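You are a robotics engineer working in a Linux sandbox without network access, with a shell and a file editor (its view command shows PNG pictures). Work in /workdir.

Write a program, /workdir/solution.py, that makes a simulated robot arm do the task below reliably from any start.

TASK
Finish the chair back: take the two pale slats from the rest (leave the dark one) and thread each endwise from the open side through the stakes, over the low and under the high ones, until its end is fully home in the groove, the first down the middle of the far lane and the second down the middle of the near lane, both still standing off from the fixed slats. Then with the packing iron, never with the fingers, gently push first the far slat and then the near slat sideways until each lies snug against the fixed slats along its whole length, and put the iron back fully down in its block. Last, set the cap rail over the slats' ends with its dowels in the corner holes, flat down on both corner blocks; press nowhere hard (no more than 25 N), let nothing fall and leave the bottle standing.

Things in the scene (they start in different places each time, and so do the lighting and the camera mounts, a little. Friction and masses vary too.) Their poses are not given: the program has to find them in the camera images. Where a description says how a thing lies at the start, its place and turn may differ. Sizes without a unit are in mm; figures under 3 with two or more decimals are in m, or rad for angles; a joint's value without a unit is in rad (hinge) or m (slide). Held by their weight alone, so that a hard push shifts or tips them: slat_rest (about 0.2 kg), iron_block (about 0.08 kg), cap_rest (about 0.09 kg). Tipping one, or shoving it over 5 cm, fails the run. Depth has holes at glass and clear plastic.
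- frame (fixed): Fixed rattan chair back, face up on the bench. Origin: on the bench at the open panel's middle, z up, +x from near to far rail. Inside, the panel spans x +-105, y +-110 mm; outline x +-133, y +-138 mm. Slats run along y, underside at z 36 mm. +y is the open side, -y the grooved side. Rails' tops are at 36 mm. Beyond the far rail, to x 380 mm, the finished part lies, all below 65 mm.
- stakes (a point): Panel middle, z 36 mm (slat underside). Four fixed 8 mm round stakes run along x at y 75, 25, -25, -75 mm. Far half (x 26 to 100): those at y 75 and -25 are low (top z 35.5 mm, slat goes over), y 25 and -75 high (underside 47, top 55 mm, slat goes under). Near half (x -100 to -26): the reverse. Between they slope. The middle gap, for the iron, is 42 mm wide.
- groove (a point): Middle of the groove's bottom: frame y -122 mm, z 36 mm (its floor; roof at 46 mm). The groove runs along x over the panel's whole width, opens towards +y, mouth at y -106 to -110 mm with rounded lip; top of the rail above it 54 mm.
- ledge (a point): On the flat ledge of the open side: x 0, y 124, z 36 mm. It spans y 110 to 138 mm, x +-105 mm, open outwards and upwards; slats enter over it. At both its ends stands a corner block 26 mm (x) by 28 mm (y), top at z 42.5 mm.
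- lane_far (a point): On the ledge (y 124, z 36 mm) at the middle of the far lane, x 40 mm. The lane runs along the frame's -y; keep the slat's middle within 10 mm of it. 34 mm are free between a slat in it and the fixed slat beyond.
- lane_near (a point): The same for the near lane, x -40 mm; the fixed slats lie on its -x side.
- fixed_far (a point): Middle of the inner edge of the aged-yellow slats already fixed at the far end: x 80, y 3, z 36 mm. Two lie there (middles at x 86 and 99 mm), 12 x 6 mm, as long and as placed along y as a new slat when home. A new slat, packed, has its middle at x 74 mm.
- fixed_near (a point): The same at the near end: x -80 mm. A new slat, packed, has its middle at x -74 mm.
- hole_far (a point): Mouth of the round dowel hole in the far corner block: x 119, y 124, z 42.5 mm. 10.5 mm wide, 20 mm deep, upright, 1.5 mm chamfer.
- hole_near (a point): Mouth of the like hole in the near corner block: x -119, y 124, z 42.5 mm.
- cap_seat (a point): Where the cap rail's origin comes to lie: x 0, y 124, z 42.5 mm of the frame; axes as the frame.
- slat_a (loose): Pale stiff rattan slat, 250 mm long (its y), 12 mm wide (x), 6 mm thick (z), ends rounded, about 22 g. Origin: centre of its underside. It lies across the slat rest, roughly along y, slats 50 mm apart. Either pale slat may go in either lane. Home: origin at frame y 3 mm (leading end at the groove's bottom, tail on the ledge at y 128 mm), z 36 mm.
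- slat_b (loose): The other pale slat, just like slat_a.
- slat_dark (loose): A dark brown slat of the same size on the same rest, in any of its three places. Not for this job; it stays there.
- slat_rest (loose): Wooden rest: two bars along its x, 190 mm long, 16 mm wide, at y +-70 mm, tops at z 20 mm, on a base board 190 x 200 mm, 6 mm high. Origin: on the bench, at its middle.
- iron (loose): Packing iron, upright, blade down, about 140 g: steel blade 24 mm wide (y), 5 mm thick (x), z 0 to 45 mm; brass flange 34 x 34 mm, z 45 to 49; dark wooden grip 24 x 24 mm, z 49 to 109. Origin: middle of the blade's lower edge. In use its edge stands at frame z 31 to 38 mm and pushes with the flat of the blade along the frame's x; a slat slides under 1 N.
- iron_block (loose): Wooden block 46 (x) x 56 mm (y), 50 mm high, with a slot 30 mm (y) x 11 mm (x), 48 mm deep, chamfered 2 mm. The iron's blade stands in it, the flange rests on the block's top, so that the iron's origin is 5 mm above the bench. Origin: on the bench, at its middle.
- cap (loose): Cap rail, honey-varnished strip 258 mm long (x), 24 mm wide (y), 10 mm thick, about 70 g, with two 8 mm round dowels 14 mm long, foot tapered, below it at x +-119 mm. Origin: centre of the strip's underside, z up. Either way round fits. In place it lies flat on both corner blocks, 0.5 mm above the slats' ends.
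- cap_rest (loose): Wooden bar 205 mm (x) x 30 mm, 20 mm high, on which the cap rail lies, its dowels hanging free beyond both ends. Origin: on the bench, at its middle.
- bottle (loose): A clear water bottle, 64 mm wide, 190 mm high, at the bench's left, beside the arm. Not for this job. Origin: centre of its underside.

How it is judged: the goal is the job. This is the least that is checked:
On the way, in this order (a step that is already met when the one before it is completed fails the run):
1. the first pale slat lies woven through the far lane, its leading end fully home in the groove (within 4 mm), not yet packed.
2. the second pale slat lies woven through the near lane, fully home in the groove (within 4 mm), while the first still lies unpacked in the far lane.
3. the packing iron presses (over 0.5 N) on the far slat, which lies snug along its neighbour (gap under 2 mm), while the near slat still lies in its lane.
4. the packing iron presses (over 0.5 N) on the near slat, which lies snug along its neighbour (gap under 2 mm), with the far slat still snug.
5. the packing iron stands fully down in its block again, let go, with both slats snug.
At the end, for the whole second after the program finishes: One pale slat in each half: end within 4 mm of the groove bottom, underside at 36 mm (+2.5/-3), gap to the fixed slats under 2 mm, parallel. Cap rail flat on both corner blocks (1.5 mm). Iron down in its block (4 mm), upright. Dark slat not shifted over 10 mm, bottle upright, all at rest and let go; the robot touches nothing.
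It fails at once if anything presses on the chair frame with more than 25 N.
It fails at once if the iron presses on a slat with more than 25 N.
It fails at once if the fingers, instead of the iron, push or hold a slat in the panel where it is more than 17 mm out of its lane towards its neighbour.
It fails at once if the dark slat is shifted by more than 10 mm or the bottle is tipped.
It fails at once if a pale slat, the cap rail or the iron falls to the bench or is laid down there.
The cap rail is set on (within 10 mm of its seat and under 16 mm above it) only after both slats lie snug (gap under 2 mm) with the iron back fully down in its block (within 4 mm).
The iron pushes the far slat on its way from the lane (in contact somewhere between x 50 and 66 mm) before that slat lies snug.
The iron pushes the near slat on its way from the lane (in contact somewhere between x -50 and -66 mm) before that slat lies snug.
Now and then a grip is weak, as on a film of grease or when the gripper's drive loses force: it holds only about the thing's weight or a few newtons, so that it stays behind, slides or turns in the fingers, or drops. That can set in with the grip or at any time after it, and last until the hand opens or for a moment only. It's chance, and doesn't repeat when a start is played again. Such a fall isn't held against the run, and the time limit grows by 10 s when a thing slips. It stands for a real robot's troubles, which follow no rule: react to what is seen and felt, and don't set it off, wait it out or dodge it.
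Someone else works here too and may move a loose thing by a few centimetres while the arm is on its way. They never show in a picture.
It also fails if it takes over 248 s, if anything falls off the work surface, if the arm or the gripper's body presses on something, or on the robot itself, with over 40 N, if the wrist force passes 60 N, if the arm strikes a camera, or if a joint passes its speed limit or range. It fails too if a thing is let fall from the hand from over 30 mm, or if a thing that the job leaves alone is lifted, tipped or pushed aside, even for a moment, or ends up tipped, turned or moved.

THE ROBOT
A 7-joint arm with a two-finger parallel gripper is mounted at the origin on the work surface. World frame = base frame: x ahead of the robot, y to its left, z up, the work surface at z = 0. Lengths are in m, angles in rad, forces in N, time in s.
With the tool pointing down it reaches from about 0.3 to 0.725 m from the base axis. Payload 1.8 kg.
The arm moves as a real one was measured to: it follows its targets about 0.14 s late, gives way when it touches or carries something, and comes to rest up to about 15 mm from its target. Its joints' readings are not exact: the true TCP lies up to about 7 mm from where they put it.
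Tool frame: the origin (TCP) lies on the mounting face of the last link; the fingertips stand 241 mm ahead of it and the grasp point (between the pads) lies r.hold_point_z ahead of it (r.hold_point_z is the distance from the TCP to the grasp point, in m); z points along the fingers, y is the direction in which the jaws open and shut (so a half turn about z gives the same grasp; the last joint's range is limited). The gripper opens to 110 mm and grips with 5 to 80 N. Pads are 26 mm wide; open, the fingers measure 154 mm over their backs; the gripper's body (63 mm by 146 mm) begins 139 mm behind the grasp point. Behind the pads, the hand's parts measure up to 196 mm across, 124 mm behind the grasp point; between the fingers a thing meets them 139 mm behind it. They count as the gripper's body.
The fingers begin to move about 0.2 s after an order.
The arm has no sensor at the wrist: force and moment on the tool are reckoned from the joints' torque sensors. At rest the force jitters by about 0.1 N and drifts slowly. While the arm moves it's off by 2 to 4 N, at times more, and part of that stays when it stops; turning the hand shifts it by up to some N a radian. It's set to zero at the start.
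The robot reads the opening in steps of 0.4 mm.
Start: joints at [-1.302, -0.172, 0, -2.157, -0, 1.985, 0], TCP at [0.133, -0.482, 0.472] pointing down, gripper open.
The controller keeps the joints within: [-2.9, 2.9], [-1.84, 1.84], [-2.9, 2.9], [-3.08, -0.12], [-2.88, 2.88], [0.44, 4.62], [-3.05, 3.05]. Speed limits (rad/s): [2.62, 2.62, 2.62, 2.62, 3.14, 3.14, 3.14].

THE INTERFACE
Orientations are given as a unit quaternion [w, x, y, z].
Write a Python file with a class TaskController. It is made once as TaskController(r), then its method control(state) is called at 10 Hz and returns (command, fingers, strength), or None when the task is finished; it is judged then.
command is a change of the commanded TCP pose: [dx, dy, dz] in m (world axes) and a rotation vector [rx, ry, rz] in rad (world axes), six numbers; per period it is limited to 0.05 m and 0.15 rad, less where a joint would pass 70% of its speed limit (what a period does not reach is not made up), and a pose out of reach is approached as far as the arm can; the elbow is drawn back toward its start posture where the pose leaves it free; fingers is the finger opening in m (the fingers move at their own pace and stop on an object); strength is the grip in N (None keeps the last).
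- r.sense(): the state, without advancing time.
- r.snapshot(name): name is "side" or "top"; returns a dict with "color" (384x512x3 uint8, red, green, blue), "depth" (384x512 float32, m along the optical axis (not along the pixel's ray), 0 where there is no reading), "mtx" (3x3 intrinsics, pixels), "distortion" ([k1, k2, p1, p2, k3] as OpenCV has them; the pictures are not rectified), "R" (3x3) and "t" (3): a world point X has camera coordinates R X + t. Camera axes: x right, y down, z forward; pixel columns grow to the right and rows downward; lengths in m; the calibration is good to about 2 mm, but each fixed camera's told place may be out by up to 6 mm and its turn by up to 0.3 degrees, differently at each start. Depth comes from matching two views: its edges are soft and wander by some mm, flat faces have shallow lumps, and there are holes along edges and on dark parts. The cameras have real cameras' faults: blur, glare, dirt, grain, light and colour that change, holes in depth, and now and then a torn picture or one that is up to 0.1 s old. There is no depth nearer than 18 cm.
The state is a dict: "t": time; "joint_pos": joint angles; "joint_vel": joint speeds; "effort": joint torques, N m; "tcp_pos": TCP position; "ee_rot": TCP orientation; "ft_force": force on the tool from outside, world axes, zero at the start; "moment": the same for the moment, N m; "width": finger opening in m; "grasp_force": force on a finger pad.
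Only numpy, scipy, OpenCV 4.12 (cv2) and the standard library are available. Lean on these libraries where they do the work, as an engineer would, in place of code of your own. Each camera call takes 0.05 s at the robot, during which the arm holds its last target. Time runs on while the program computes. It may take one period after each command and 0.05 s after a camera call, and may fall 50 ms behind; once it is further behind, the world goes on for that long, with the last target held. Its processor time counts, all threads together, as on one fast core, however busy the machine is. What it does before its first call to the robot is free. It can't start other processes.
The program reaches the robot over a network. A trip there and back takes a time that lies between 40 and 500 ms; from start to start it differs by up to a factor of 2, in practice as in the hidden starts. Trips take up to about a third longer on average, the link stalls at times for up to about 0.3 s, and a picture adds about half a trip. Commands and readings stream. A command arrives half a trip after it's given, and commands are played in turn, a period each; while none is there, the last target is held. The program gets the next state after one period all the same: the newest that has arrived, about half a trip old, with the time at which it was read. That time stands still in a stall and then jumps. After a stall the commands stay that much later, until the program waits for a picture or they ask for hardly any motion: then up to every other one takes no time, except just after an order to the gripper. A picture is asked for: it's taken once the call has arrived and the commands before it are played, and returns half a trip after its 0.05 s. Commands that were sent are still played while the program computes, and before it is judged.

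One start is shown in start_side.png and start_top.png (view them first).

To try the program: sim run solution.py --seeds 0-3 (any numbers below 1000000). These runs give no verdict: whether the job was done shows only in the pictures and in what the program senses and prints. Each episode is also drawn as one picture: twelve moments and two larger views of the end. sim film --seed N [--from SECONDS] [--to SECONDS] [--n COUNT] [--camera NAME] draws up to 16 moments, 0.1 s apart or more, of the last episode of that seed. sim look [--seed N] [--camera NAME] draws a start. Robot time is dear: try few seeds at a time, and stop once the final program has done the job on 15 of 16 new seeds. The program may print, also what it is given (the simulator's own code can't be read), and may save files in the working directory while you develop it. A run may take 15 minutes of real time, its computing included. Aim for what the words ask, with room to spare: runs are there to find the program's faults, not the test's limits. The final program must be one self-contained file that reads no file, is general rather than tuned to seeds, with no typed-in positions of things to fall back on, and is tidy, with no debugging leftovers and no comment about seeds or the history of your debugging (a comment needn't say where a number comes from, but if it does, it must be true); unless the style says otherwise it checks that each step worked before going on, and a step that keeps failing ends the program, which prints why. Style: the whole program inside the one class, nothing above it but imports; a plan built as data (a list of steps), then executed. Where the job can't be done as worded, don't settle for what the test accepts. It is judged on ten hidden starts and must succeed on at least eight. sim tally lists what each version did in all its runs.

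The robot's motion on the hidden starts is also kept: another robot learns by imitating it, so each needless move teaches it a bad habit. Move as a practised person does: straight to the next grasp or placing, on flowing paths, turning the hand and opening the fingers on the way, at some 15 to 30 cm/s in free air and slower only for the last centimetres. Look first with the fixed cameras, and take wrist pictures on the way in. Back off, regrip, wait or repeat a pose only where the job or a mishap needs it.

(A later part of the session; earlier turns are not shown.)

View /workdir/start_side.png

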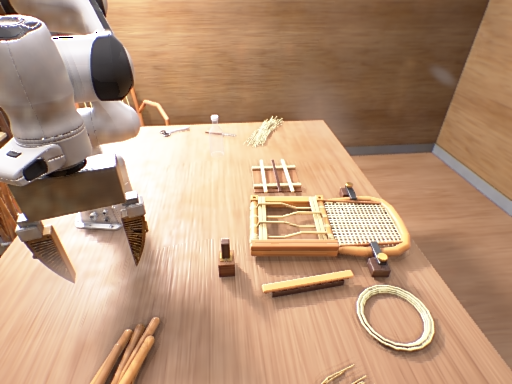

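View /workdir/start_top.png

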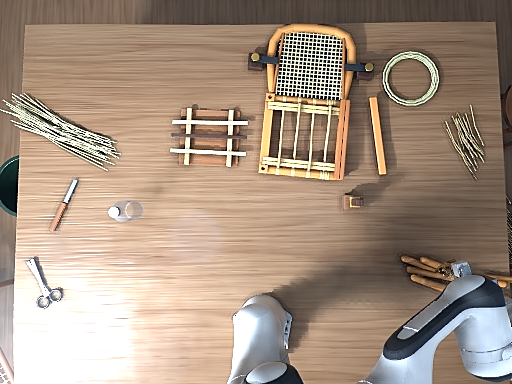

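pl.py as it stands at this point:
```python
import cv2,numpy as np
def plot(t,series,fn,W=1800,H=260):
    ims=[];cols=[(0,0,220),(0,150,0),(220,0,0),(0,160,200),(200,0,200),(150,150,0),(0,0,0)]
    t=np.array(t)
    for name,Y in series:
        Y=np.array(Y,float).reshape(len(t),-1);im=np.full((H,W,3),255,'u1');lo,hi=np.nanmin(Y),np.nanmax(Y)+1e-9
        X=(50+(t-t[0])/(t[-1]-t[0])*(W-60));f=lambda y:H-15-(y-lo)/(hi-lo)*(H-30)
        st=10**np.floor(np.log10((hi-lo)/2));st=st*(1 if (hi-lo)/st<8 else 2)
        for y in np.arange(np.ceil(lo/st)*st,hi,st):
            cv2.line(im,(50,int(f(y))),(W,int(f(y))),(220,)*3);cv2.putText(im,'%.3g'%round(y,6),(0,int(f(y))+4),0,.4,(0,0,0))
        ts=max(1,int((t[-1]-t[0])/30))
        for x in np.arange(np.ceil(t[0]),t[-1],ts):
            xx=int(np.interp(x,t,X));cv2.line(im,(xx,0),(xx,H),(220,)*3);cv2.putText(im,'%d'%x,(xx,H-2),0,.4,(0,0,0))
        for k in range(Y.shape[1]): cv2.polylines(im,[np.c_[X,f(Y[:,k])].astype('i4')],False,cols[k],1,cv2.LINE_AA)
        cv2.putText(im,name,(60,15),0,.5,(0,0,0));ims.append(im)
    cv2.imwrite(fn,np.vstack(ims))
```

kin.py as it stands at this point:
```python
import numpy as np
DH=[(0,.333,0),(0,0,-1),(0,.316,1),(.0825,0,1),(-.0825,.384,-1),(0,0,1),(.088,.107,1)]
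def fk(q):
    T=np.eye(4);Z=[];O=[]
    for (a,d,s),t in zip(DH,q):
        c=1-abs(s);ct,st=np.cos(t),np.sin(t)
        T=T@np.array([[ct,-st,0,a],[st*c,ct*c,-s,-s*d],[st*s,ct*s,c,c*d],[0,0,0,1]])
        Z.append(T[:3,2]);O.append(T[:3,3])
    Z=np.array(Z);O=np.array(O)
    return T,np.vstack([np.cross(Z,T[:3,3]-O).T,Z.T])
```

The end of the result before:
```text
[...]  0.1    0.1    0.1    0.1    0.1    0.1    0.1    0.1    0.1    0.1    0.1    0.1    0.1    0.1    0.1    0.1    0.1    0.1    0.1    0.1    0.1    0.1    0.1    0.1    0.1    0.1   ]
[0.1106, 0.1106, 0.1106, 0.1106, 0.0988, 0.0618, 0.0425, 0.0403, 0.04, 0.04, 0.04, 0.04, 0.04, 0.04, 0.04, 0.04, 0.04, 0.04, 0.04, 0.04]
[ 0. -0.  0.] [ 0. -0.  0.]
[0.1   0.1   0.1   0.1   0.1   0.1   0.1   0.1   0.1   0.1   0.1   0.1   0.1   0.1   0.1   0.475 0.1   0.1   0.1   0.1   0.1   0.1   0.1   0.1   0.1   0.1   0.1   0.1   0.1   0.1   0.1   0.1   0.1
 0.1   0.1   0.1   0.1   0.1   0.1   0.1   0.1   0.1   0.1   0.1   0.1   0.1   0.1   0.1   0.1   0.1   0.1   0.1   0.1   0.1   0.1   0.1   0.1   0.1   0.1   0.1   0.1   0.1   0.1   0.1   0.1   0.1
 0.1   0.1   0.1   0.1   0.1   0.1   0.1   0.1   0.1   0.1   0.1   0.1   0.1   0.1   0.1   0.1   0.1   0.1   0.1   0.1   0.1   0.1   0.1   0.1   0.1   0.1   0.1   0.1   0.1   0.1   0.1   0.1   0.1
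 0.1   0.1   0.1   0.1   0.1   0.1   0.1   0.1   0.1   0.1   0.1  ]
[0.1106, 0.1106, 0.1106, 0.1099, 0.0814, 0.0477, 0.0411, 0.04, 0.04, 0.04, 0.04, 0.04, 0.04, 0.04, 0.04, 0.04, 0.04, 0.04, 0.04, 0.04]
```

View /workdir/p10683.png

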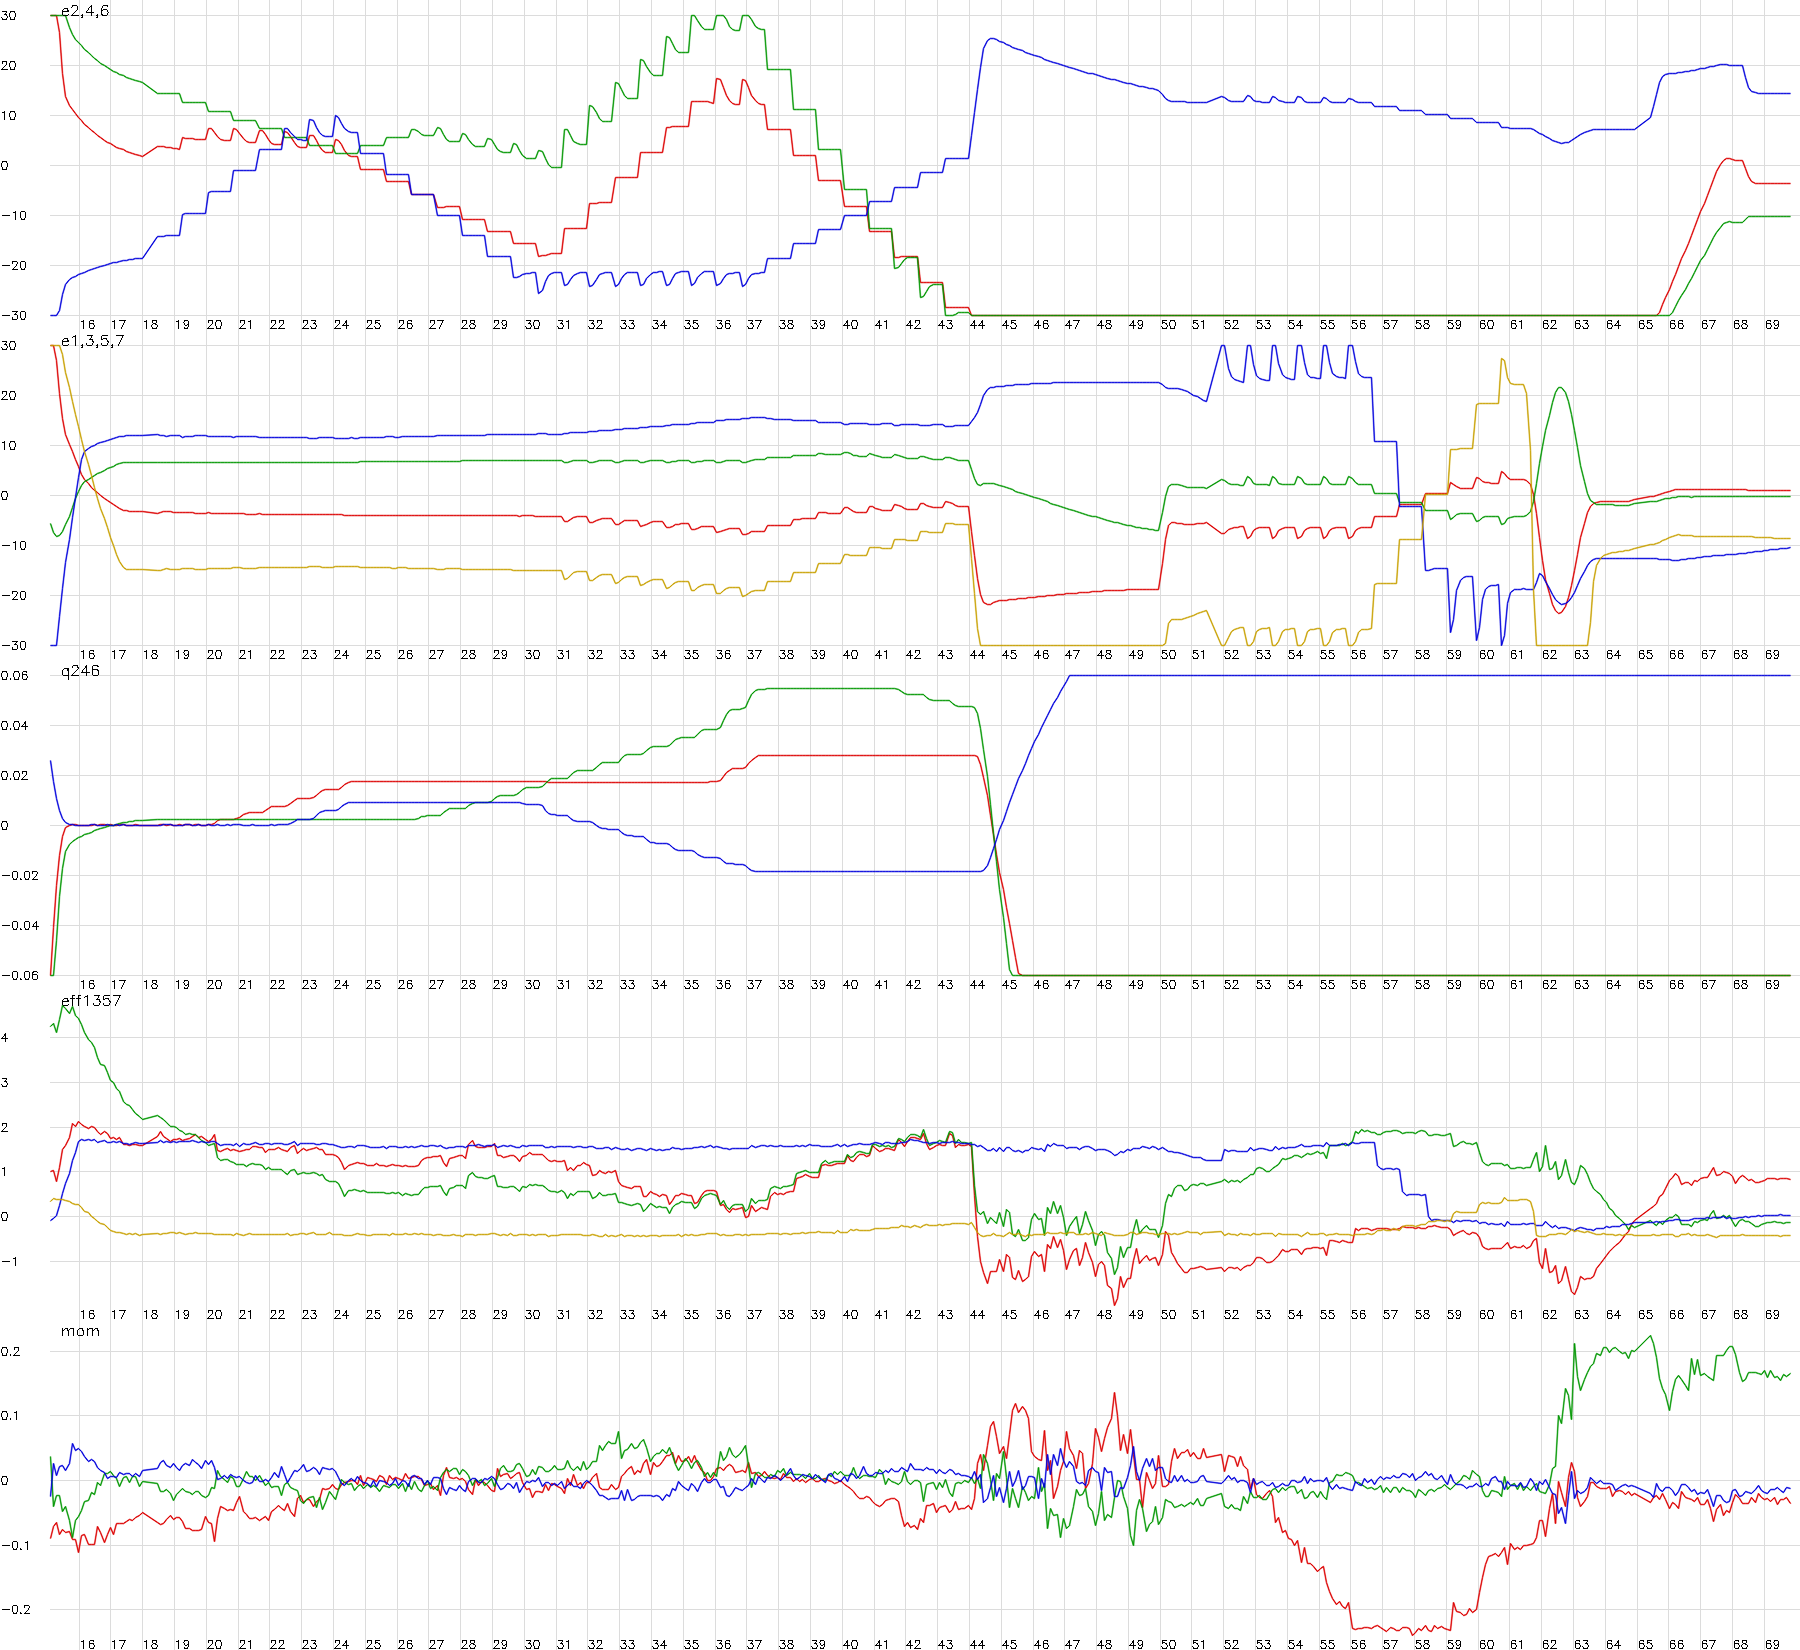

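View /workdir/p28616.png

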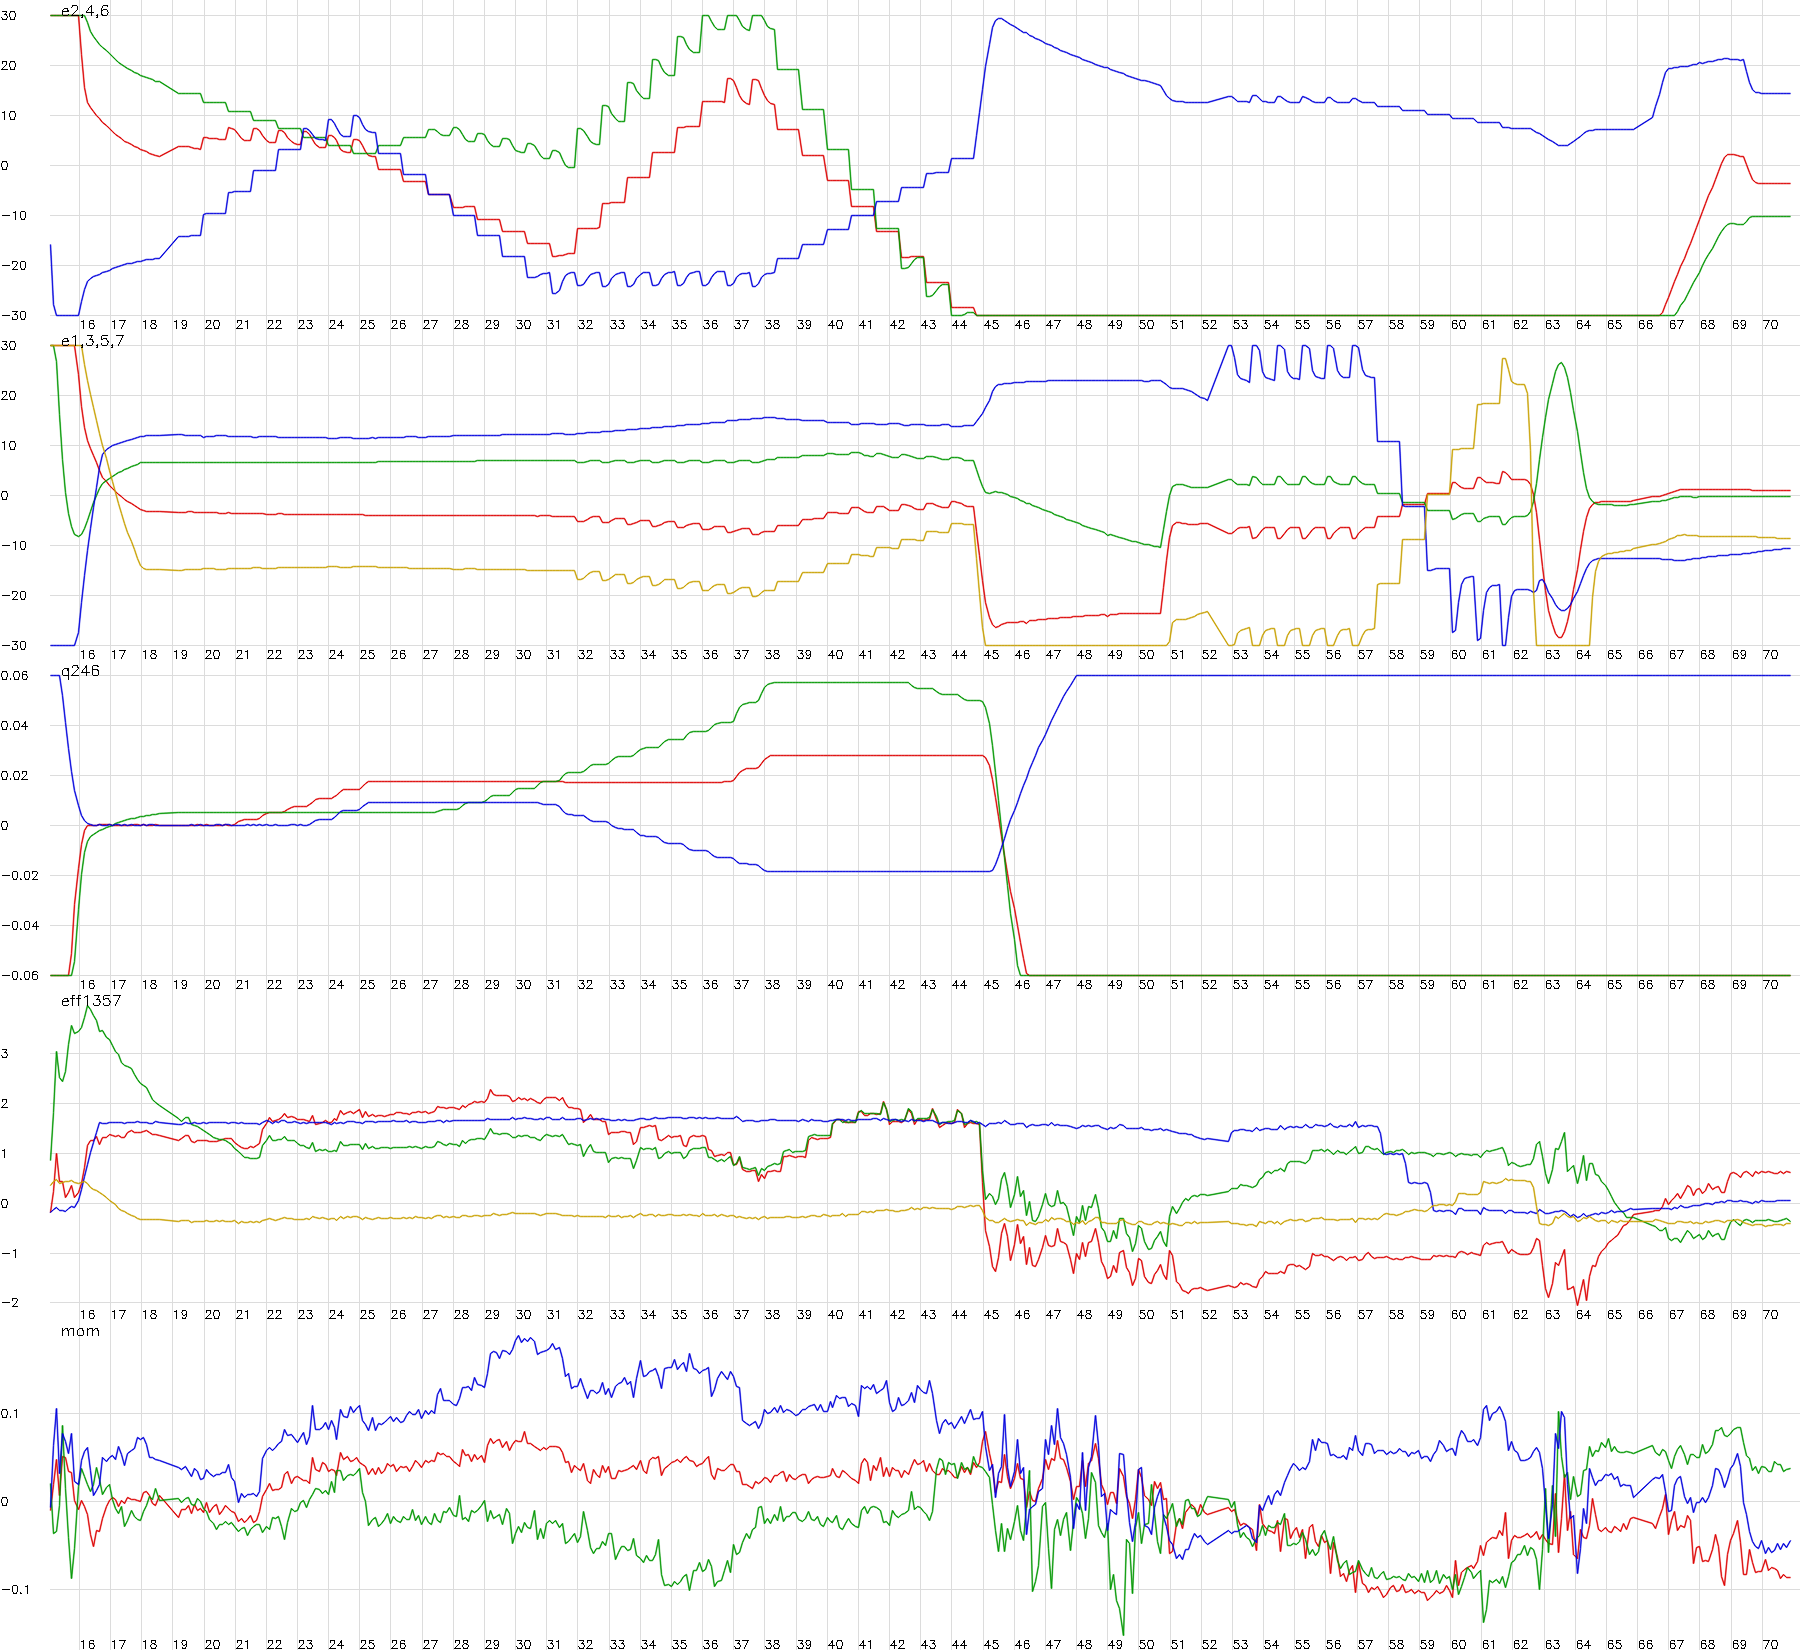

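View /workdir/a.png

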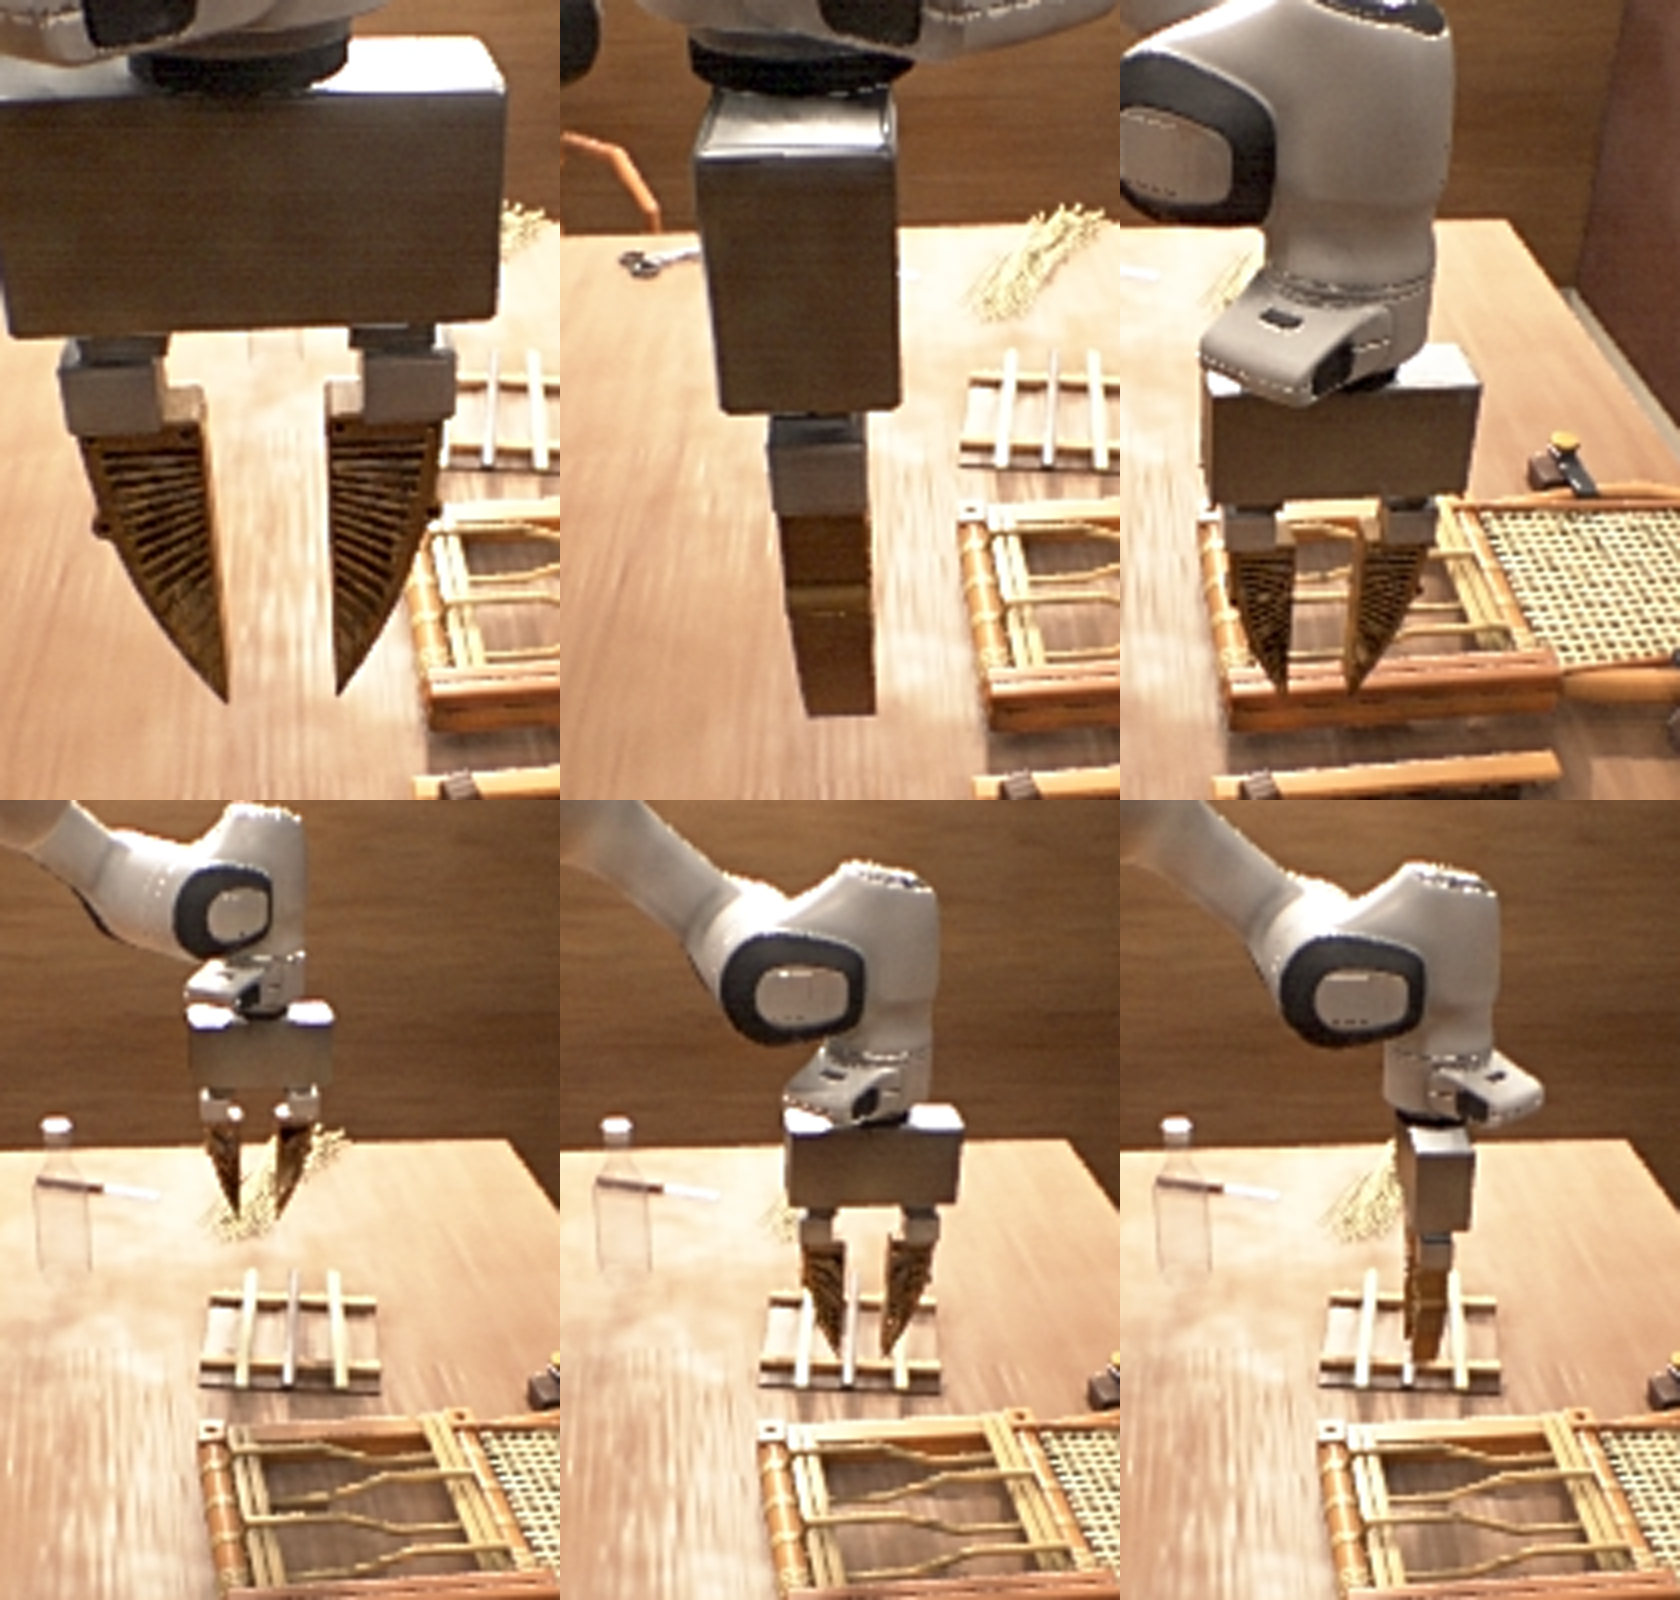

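```bash
cd /workdir; which gcc cc; cat > fit.py <<'E'
import pickle,numpy as np
from pl import plot
from kin import fk
from scipy.spatial.transform import Rotation as Ro
np.set_printoptions(precision=3,suppress=True,linewidth=200)
L,P=pickle.load(open(f'd/id_10683.pkl','rb'))
Q=np.array([l[0]['joint_pos'] for l in L]);V=np.array([l[0]['joint_vel'] for l in L]);t=np.array([l[0]['t'] for l in L])
Js=np.array([fk(q)[1] for q in Q])
EF=np.array([l[0]['effort']+J.T@np.r_[l[0]['ft_force'],l[0]['moment']] for l,J in zip(L,Js)])
def ik(g):
    q=Q[0].copy();out=[]
    for l in L:
        for it in range(3):
            T,J=fk(q);e=np.r_[l[1]-T[:3,3],(Ro.from_quat(l[2])*Ro.from_matrix(T[:3,:3]).inv()).as_rotvec()]
            Ji=np.linalg.pinv(J);q=q+Ji@e+(it==0)*g*(np.eye(7)-Ji@J)@(Q[0]-q)
        out.append(q)
    return np.array(out)
if __name__=='__main__':
  S=[]
  for g in (.02,.03,.04,.05,.06,.08,.1):
    qd=ik(g);print(g,np.std((qd[:-2]-Q[2:])[:,2]));S.append((qd[:-2]-Q[2:])[:,2])
  plot(t[2:],[('q3err',np.array(S).T),('q3',Q[2:,2]),('ef',EF[2:,[0,4,6]]),('ef',EF[2:,[2,5]])],'a.png',H=350)
E
python3 fit.py
```

View /workdir/a.png

```text
0.02 0.1572301023743835
0.03 0.16625562715284412
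0.04 0.17129911659510694
0.05 0.1745227643970311
0.06 0.1767686199330319
0.08 0.1797054993051732
0.1 0.18154976101022474
which: no gcc in (/usr/local/sbin:/usr/local/bin:/usr/sbin:/usr/bin:/sbin:/bin)
which: no cc in (/usr/local/sbin:/usr/local/bin:/usr/sbin:/usr/bin:/sbin:/bin)
```

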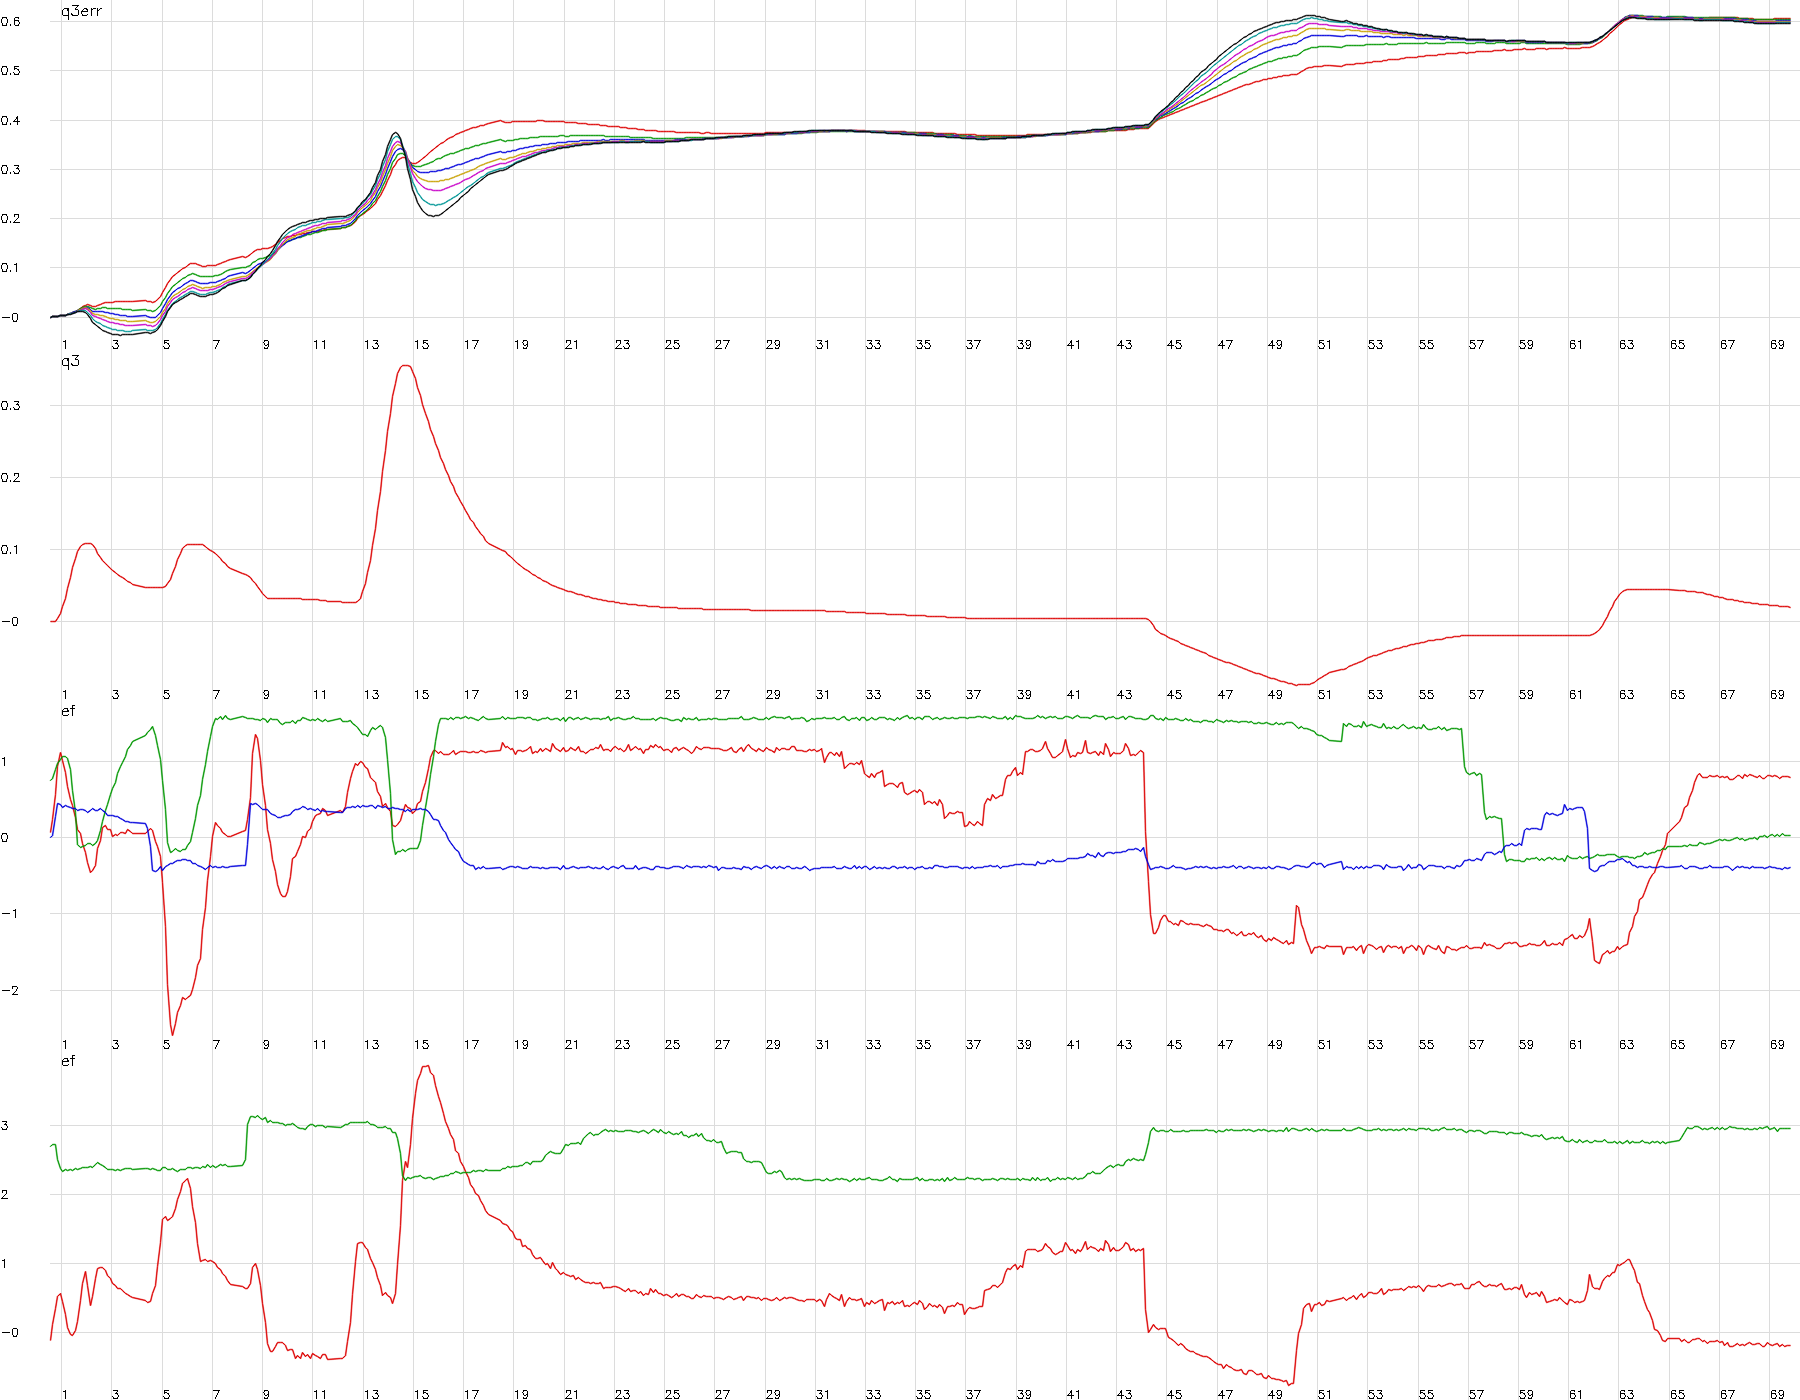

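```bash
cd /workdir; cat > fit2.py <<'E'
from fit import *
from kin import DH
def ik(g,w):
    q=Q[0].copy();out=[]
    for l in L:
        for it in range(3):
            T,J=fk(q);e=np.r_[l[1]-T[:3,3],(Ro.from_quat(l[2])*Ro.from_matrix(T[:3,:3]).inv()).as_rotvec()]
            Ji=np.linalg.pinv(J);q=q+Ji@e+(it==0)*g*(np.eye(7)-Ji@J)@((Q[0]-q)*w)
        out.append(q)
    return np.array(out)
def grav(q):
    T=np.eye(4);Ts=[]
    for (a,d,s),t in zip(DH,q):
        c=1-abs(s);ct,st=np.cos(t),np.sin(t)
        T=T@np.array([[ct,-st,0,a],[st*c,ct*c,-s,-s*d],[st*s,ct*s,c,c*d],[0,0,0,1]]);Ts.append(T)
    G=np.zeros((7,28))
    for j in range(7):
        for k in range(j,7):
            G[j,4*k]=np.cross(Ts[j][:3,2],Ts[k][:3,3]-Ts[j][:3,3])[2]
            for a in range(3):G[j,4*k+1+a]=np.cross(Ts[j][:3,2],Ts[k][:3,a])[2]
    return G
G=np.array([grav(q) for q in Q])
C=np.array([np.r_[l[1],l[2]] for l in L])
still=np.array([i>4 and np.abs(C[i]-C[i-3]).max()<1e-9 and abs(t[i]-t[i-3]-.3)<.01 for i in range(len(L))])
def reg(qd,d,m):
    ii=np.arange(len(L));qq=np.array([np.interp(ii-d,ii,qd[:,k]) for k in range(7)]).T
    A=[]
    for i in ii:
        e=qq[i]-Q[i];J=Js[i];v=-V[i]
        A.append(np.c_[np.diag(e),J[:3].T@J[:3]@e,J[3:].T@J[3:]@e,np.diag(v),J[:3].T@J[:3]@v,J[3:].T@J[3:]@v,G[i]])
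    A=np.array(A);x=np.linalg.lstsq(A[m].reshape(-1,A.shape[2]),EF[m].ravel(),rcond=1e-7)[0]
    return x,(A@x-EF),A
for w in ([0,0,1,0,0,0,0],[0,1,1,1,0,0,0],[0,0,1,0,1,0,0],[0,1,1,1,1,1,0]):
  for g in (.08,.09,.1,.11):
    qd=ik(g,np.array(w))
    for d in (.5,1,1.5):
        x,r,A=reg(qd,d,still);print(w,g,d,'%.3f'%r[still].std(),x[:18].round(1))
E
python3 fit2.py
```

```text
[0, 0, 1, 0, 0, 0, 0] 0.08 0.5 0.082 [ 42.8  31.8  49.1  24.4  39.2  25.2  12.6 390.8  12.4   4.5   6.    3.8   4.6  -1.2   3.2  -0.6  18.7   2.7]
[0, 0, 1, 0, 0, 0, 0] 0.08 1 0.081 [ 43.   32.   49.1  24.4  38.7  25.3  12.4 389.8  12.7   2.9   6.2   3.4   4.5  -3.2   3.6  -1.   18.3   3.6]
[0, 0, 1, 0, 0, 0, 0] 0.08 1.5 0.081 [ 43.2  32.3  49.   24.4  38.1  25.3  12.3 388.9  13.    1.1   6.4   2.9   4.4  -5.1   3.9  -1.5  17.9   4.5]
[0, 0, 1, 0, 0, 0, 0] 0.09 0.5 0.074 [ 39.1  30.6  46.1  24.6  40.   24.8  13.  395.2  11.4  13.8   4.8  12.2   5.4  13.2   1.    2.7  21.4  -3.1]
[0, 0, 1, 0, 0, 0, 0] 0.09 1 0.070 [ 39.3  30.9  46.1  24.6  39.7  24.8  12.9 394.1  11.6  12.5   5.1  11.8   5.3  11.2   1.3   2.3  20.5  -2.2]
[0, 0, 1, 0, 0, 0, 0] 0.09 1.5 0.066 [ 39.6  31.2  46.1  24.7  39.4  24.8  12.7 393.   11.9  11.    5.3  11.4   5.2   9.2   1.6   1.8  19.6  -1.3]
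[0, 0, 1, 0, 0, 0, 0] 0.1 0.5 0.095 [ 35.7  29.8  42.7  24.8  39.3  24.6  13.  397.1  11.2  19.6   4.   18.6   5.9  24.4  -0.5   5.4  24.8  -7.7]
[0, 0, 1, 0, 0, 0, 0] 0.1 1 0.091 [ 36.   30.1  42.7  24.8  39.3  24.7  12.9 396.3  11.3  18.5   4.2  18.2   5.8  22.8  -0.2   5.   23.8  -6.8]
[0, 0, 1, 0, 0, 0, 0] 0.1 1.5 0.087 [ 36.3  30.4  42.6  24.8  39.3  24.7  12.8 395.2  11.5  17.4   4.4  17.8   5.7  21.    0.    4.5  22.7  -5.9]
[0, 0, 1, 0, 0, 0, 0] 0.11 0.5 0.118 [ 33.2  29.3  39.9  25.   37.6  24.6  12.8 397.6  11.3  23.6   3.3  23.7   6.3  32.4  -1.5   7.5  28.  -11. ]
[0, 0, 1, 0, 0, 0, 0] 0.11 1 0.114 [ 33.5  29.6  39.9  25.   37.9  24.6  12.8 397.   11.4  22.7   3.5  23.3   6.2  31.2  -1.3   7.1  27.  -10.3]
[0, 0, 1, 0, 0, 0, 0] 0.11 1.5 0.110 [ 33.7  29.8  39.9  25.   38.2  24.6  12.7 396.3  11.5  21.8   3.7  22.9   6.1  29.8  -1.1   6.7  25.9  -9.4]
[0, 1, 1, 1, 0, 0, 0] 0.08 0.5 0.090 [ 39.8  29.6  48.6  24.   38.6  25.8  13.8 389.6   9.6  16.5   3.7   4.7   5.8  18.7   0.4   5.4  27.   -8.1]
[0, 1, 1, 1, 0, 0, 0] 0.08 1 0.087 [ 40.   29.9  48.4  24.   38.5  25.8  13.7 388.6   9.8  15.1   3.9   4.    5.7  17.    0.7   4.9  26.1  -7.2]
[0, 1, 1, 1, 0, 0, 0] 0.08 1.5 0.085 [ 40.2  30.2  48.2  24.   38.4  25.8  13.6 387.4  10.   13.5   4.2   3.4   5.6  15.    1.    4.4  25.1  -6.2]
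[0, 1, 1, 1, 0, 0, 0] 0.09 0.5 0.114 [ 35.8  29.1  44.1  24.2  37.1  25.6  13.6 391.8   9.9  22.3   2.9  13.    6.3  29.3  -1.    8.2  30.3 -12.3]
[0, 1, 1, 1, 0, 0, 0] 0.09 1 0.110 [ 36.   29.3  43.9  24.2  37.4  25.7  13.5 391.   10.   21.2   3.1  12.4   6.2  28.   -0.7   7.8  29.3 -11.5]
[0, 1, 1, 1, 0, 0, 0] 0.09 1.5 0.107 [ 36.2  29.6  43.7  24.2  37.6  25.7  13.5 390.1  10.1  19.9   3.3  11.7   6.1  26.6  -0.5   7.3  28.2 -10.6]
[0, 1, 1, 1, 0, 0, 0] 0.1 0.5 0.135 [ 33.2  28.9  40.9  24.5  35.   25.5  13.3 391.6  10.2  26.4   2.4  19.6   6.6  36.1  -1.8  10.2  32.8 -15.2]
[0, 1, 1, 1, 0, 0, 0] 0.1 1 0.132 [ 33.4  29.   40.8  24.5  35.5  25.6  13.3 391.3  10.3  25.4   2.5  18.9   6.5  35.4  -1.7   9.8  32.  -14.5]
[0, 1, 1, 1, 0, 0, 0] 0.1 1.5 0.128 [ 33.5  29.3  40.6  24.4  35.9  25.6  13.2 390.8  10.4  24.3   2.7  18.3   6.5  34.4  -1.4   9.4  31.1 -13.8]
[0, 1, 1, 1, 0, 0, 0] 0.11 0.5 0.153 [ 31.4  28.8  38.7  24.8  32.7  25.4  13.  389.8  10.6  29.6   2.   24.9   6.8  40.1  -2.4  11.5  34.4 -17.1]
[0, 1, 1, 1, 0, 0, 0] 0.11 1 0.149 [ 31.6  28.9  38.6  24.8  33.3  25.4  13.  390.   10.6  28.7   2.1  24.3   6.7  39.8  -2.3  11.2  33.8 -16.6]
[0, 1, 1, 1, 0, 0, 0] 0.11 1.5 0.146 [ 31.7  29.1  38.5  24.7  33.9  25.5  13.  390.   10.7  27.8   2.3  23.7   6.7  39.3  -2.1  10.9  33.1 -16. ]
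[0, 0, 1, 0, 1, 0, 0] 0.08 0.5 0.070 [ 36.3  29.1  43.8  23.7  36.4  26.   13.1 396.1  11.2  13.9   3.7   1.6   5.6  17.3   1.1   5.1  28.5  -6.9]
[0, 0, 1, 0, 1, 0, 0] 0.08 1 0.067 [ 36.5  29.4  43.7  23.7  36.4  26.   13.  395.1  11.4  12.6   3.9   1.    5.5  15.6   1.4   4.7  27.5  -6. ]
[0, 0, 1, 0, 1, 0, 0] 0.08 1.5 0.065 [ 36.6  29.6  43.5  23.7  36.3  26.1  12.9 393.9  11.6  11.1   4.2   0.5   5.4  13.8   1.7   4.2  26.5  -5.1]
[0, 0, 1, 0, 1, 0, 0] 0.09 0.5 0.094 [ 33.1  28.6  40.4  24.   35.2  25.8  13.  398.   11.2  19.6   2.9   9.6   6.1  27.5  -0.3   7.9  31.9 -11. ]
[0, 0, 1, 0, 1, 0, 0] 0.09 1 0.090 [ 33.2  28.8  40.3  24.   35.4  25.8  12.9 397.3  11.3  18.5   3.1   8.9   6.   26.3  -0.1   7.4  30.9 -10.2]
[0, 0, 1, 0, 1, 0, 0] 0.09 1.5 0.087 [ 33.4  29.   40.1  24.   35.6  25.9  12.8 396.3  11.5  17.3   3.3   8.3   5.9  24.8   0.2   7.   29.8  -9.4]
[0, 0, 1, 0, 1, 0, 0] 0.1 0.5 0.116 [ 31.   28.3  38.   24.3  33.3  25.6  12.8 397.7  11.4  23.7   2.3  16.    6.4  34.1  -1.2   9.8  34.6 -13.9]
[0, 0, 1, 0, 1, 0, 0] 0.1 1 0.112 [ 31.1  28.5  37.9  24.3  33.7  25.7  12.7 397.4  11.5  22.8   2.5  15.4   6.3  33.3  -1.1   9.4  33.7 -13.2]
[0, 0, 1, 0, 1, 0, 0] 0.1 1.5 0.109 [ 31.2  28.7  37.7  24.3  34.1  25.7  12.7 396.9  11.6  21.7   2.7  14.7   6.3  32.4  -0.8   9.   32.7 -12.5]
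[0, 0, 1, 0, 1, 0, 0] 0.11 0.5 0.134 [ 29.5  28.2  36.3  24.7  31.2  25.4  12.5 395.9  11.7  26.9   2.   21.4   6.6  38.   -1.9  11.   36.3 -15.8]
[0, 0, 1, 0, 1, 0, 0] 0.11 1 0.130 [ 29.6  28.3  36.2  24.6  31.8  25.5  12.5 396.1  11.7  26.1   2.1  20.8   6.6  37.7  -1.7  10.8  35.7 -15.3]
[0, 0, 1, 0, 1, 0, 0] 0.11 1.5 0.127 [ 29.7  28.5  36.1  24.6  32.3  25.5  12.5 396.   11.8  25.2   2.2  20.1   6.5  37.3  -1.6  10.5  34.9 -14.8]
[0, 1, 1, 1, 1, 1, 0] 0.08 0.5 0.125 [ 34.4  28.9  41.1  23.4  32.9  26.9  13.5 387.   10.1  20.2   2.6   1.9   6.1  26.4   0.1   9.3  32.9 -13. ]
[0, 1, 1, 1, 1, 1, 0] 0.08 1 0.123 [ 34.5  29.1  40.9  23.4  33.2  26.9  13.5 386.3  10.3  18.9   2.8   1.1   6.   25.3   0.3   8.9  32.  -12.3]
[0, 1, 1, 1, 1, 1, 0] 0.08 1.5 0.122 [ 34.6  29.4  40.5  23.4  33.4  27.   13.4 385.4  10.4  17.5   3.    0.3   6.   24.    0.6   8.4  31.  -11.5]
[0, 1, 1, 1, 1, 1, 0] 0.09 0.5 0.139 [ 32.   28.6  38.7  23.9  31.   26.5  13.2 388.   10.5  25.1   2.1  10.3   6.5  33.   -1.   11.2  35.4 -15.7]
[0, 1, 1, 1, 1, 1, 0] 0.09 1 0.136 [ 32.1  28.8  38.5  23.8  31.5  26.6  13.2 387.7  10.6  24.    2.2   9.4   6.4  32.4  -0.8  10.9  34.7 -15.2]
[0, 1, 1, 1, 1, 1, 0] 0.09 1.5 0.134 [ 32.1  29.   38.2  23.7  31.9  26.6  13.2 387.3  10.7  22.8   2.4   8.6   6.3  31.6  -0.6  10.6  33.9 -14.5]
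[0, 1, 1, 1, 1, 1, 0] 0.1 0.5 0.152 [ 30.4  28.7  37.   24.3  29.   26.1  12.9 386.6  10.9  28.9   1.8  17.2   6.7  36.8  -1.7  12.4  36.5 -17.4]
[0, 1, 1, 1, 1, 1, 0] 0.1 1 0.150 [ 30.5  28.7  36.9  24.3  29.5  26.2  12.9 386.8  10.9  27.9   1.9  16.3   6.6  36.6  -1.5  12.2  36.2 -17. ]
[0, 1, 1, 1, 1, 1, 0] 0.1 1.5 0.147 [ 30.6  28.8  36.6  24.2  30.1  26.3  12.9 386.9  11.   26.8   2.   15.4   6.6  36.3  -1.4  11.9  35.6 -16.6]
[0, 1, 1, 1, 1, 1, 0] 0.11 0.5 0.165 [ 29.4  28.9  35.7  24.8  27.1  25.8  12.6 383.5  11.2  32.    1.6  22.9   6.8  38.6  -2.2  13.   36.7 -18.5]
[0, 1, 1, 1, 1, 1, 0] 0.11 1 0.162 [ 29.5  28.9  35.6  24.7  27.7  25.9  12.6 384.3  11.2  31.1   1.7  22.    6.8  38.7  -2.1  12.9  36.6 -18.2]
[0, 1, 1, 1, 1, 1, 0] 0.11 1.5 0.159 [ 29.5  28.9  35.5  24.6  28.2  26.   12.6 384.8  11.3  30.2   1.7  21.2   6.7  38.8  -1.9  12.8  36.3 -17.9]
```

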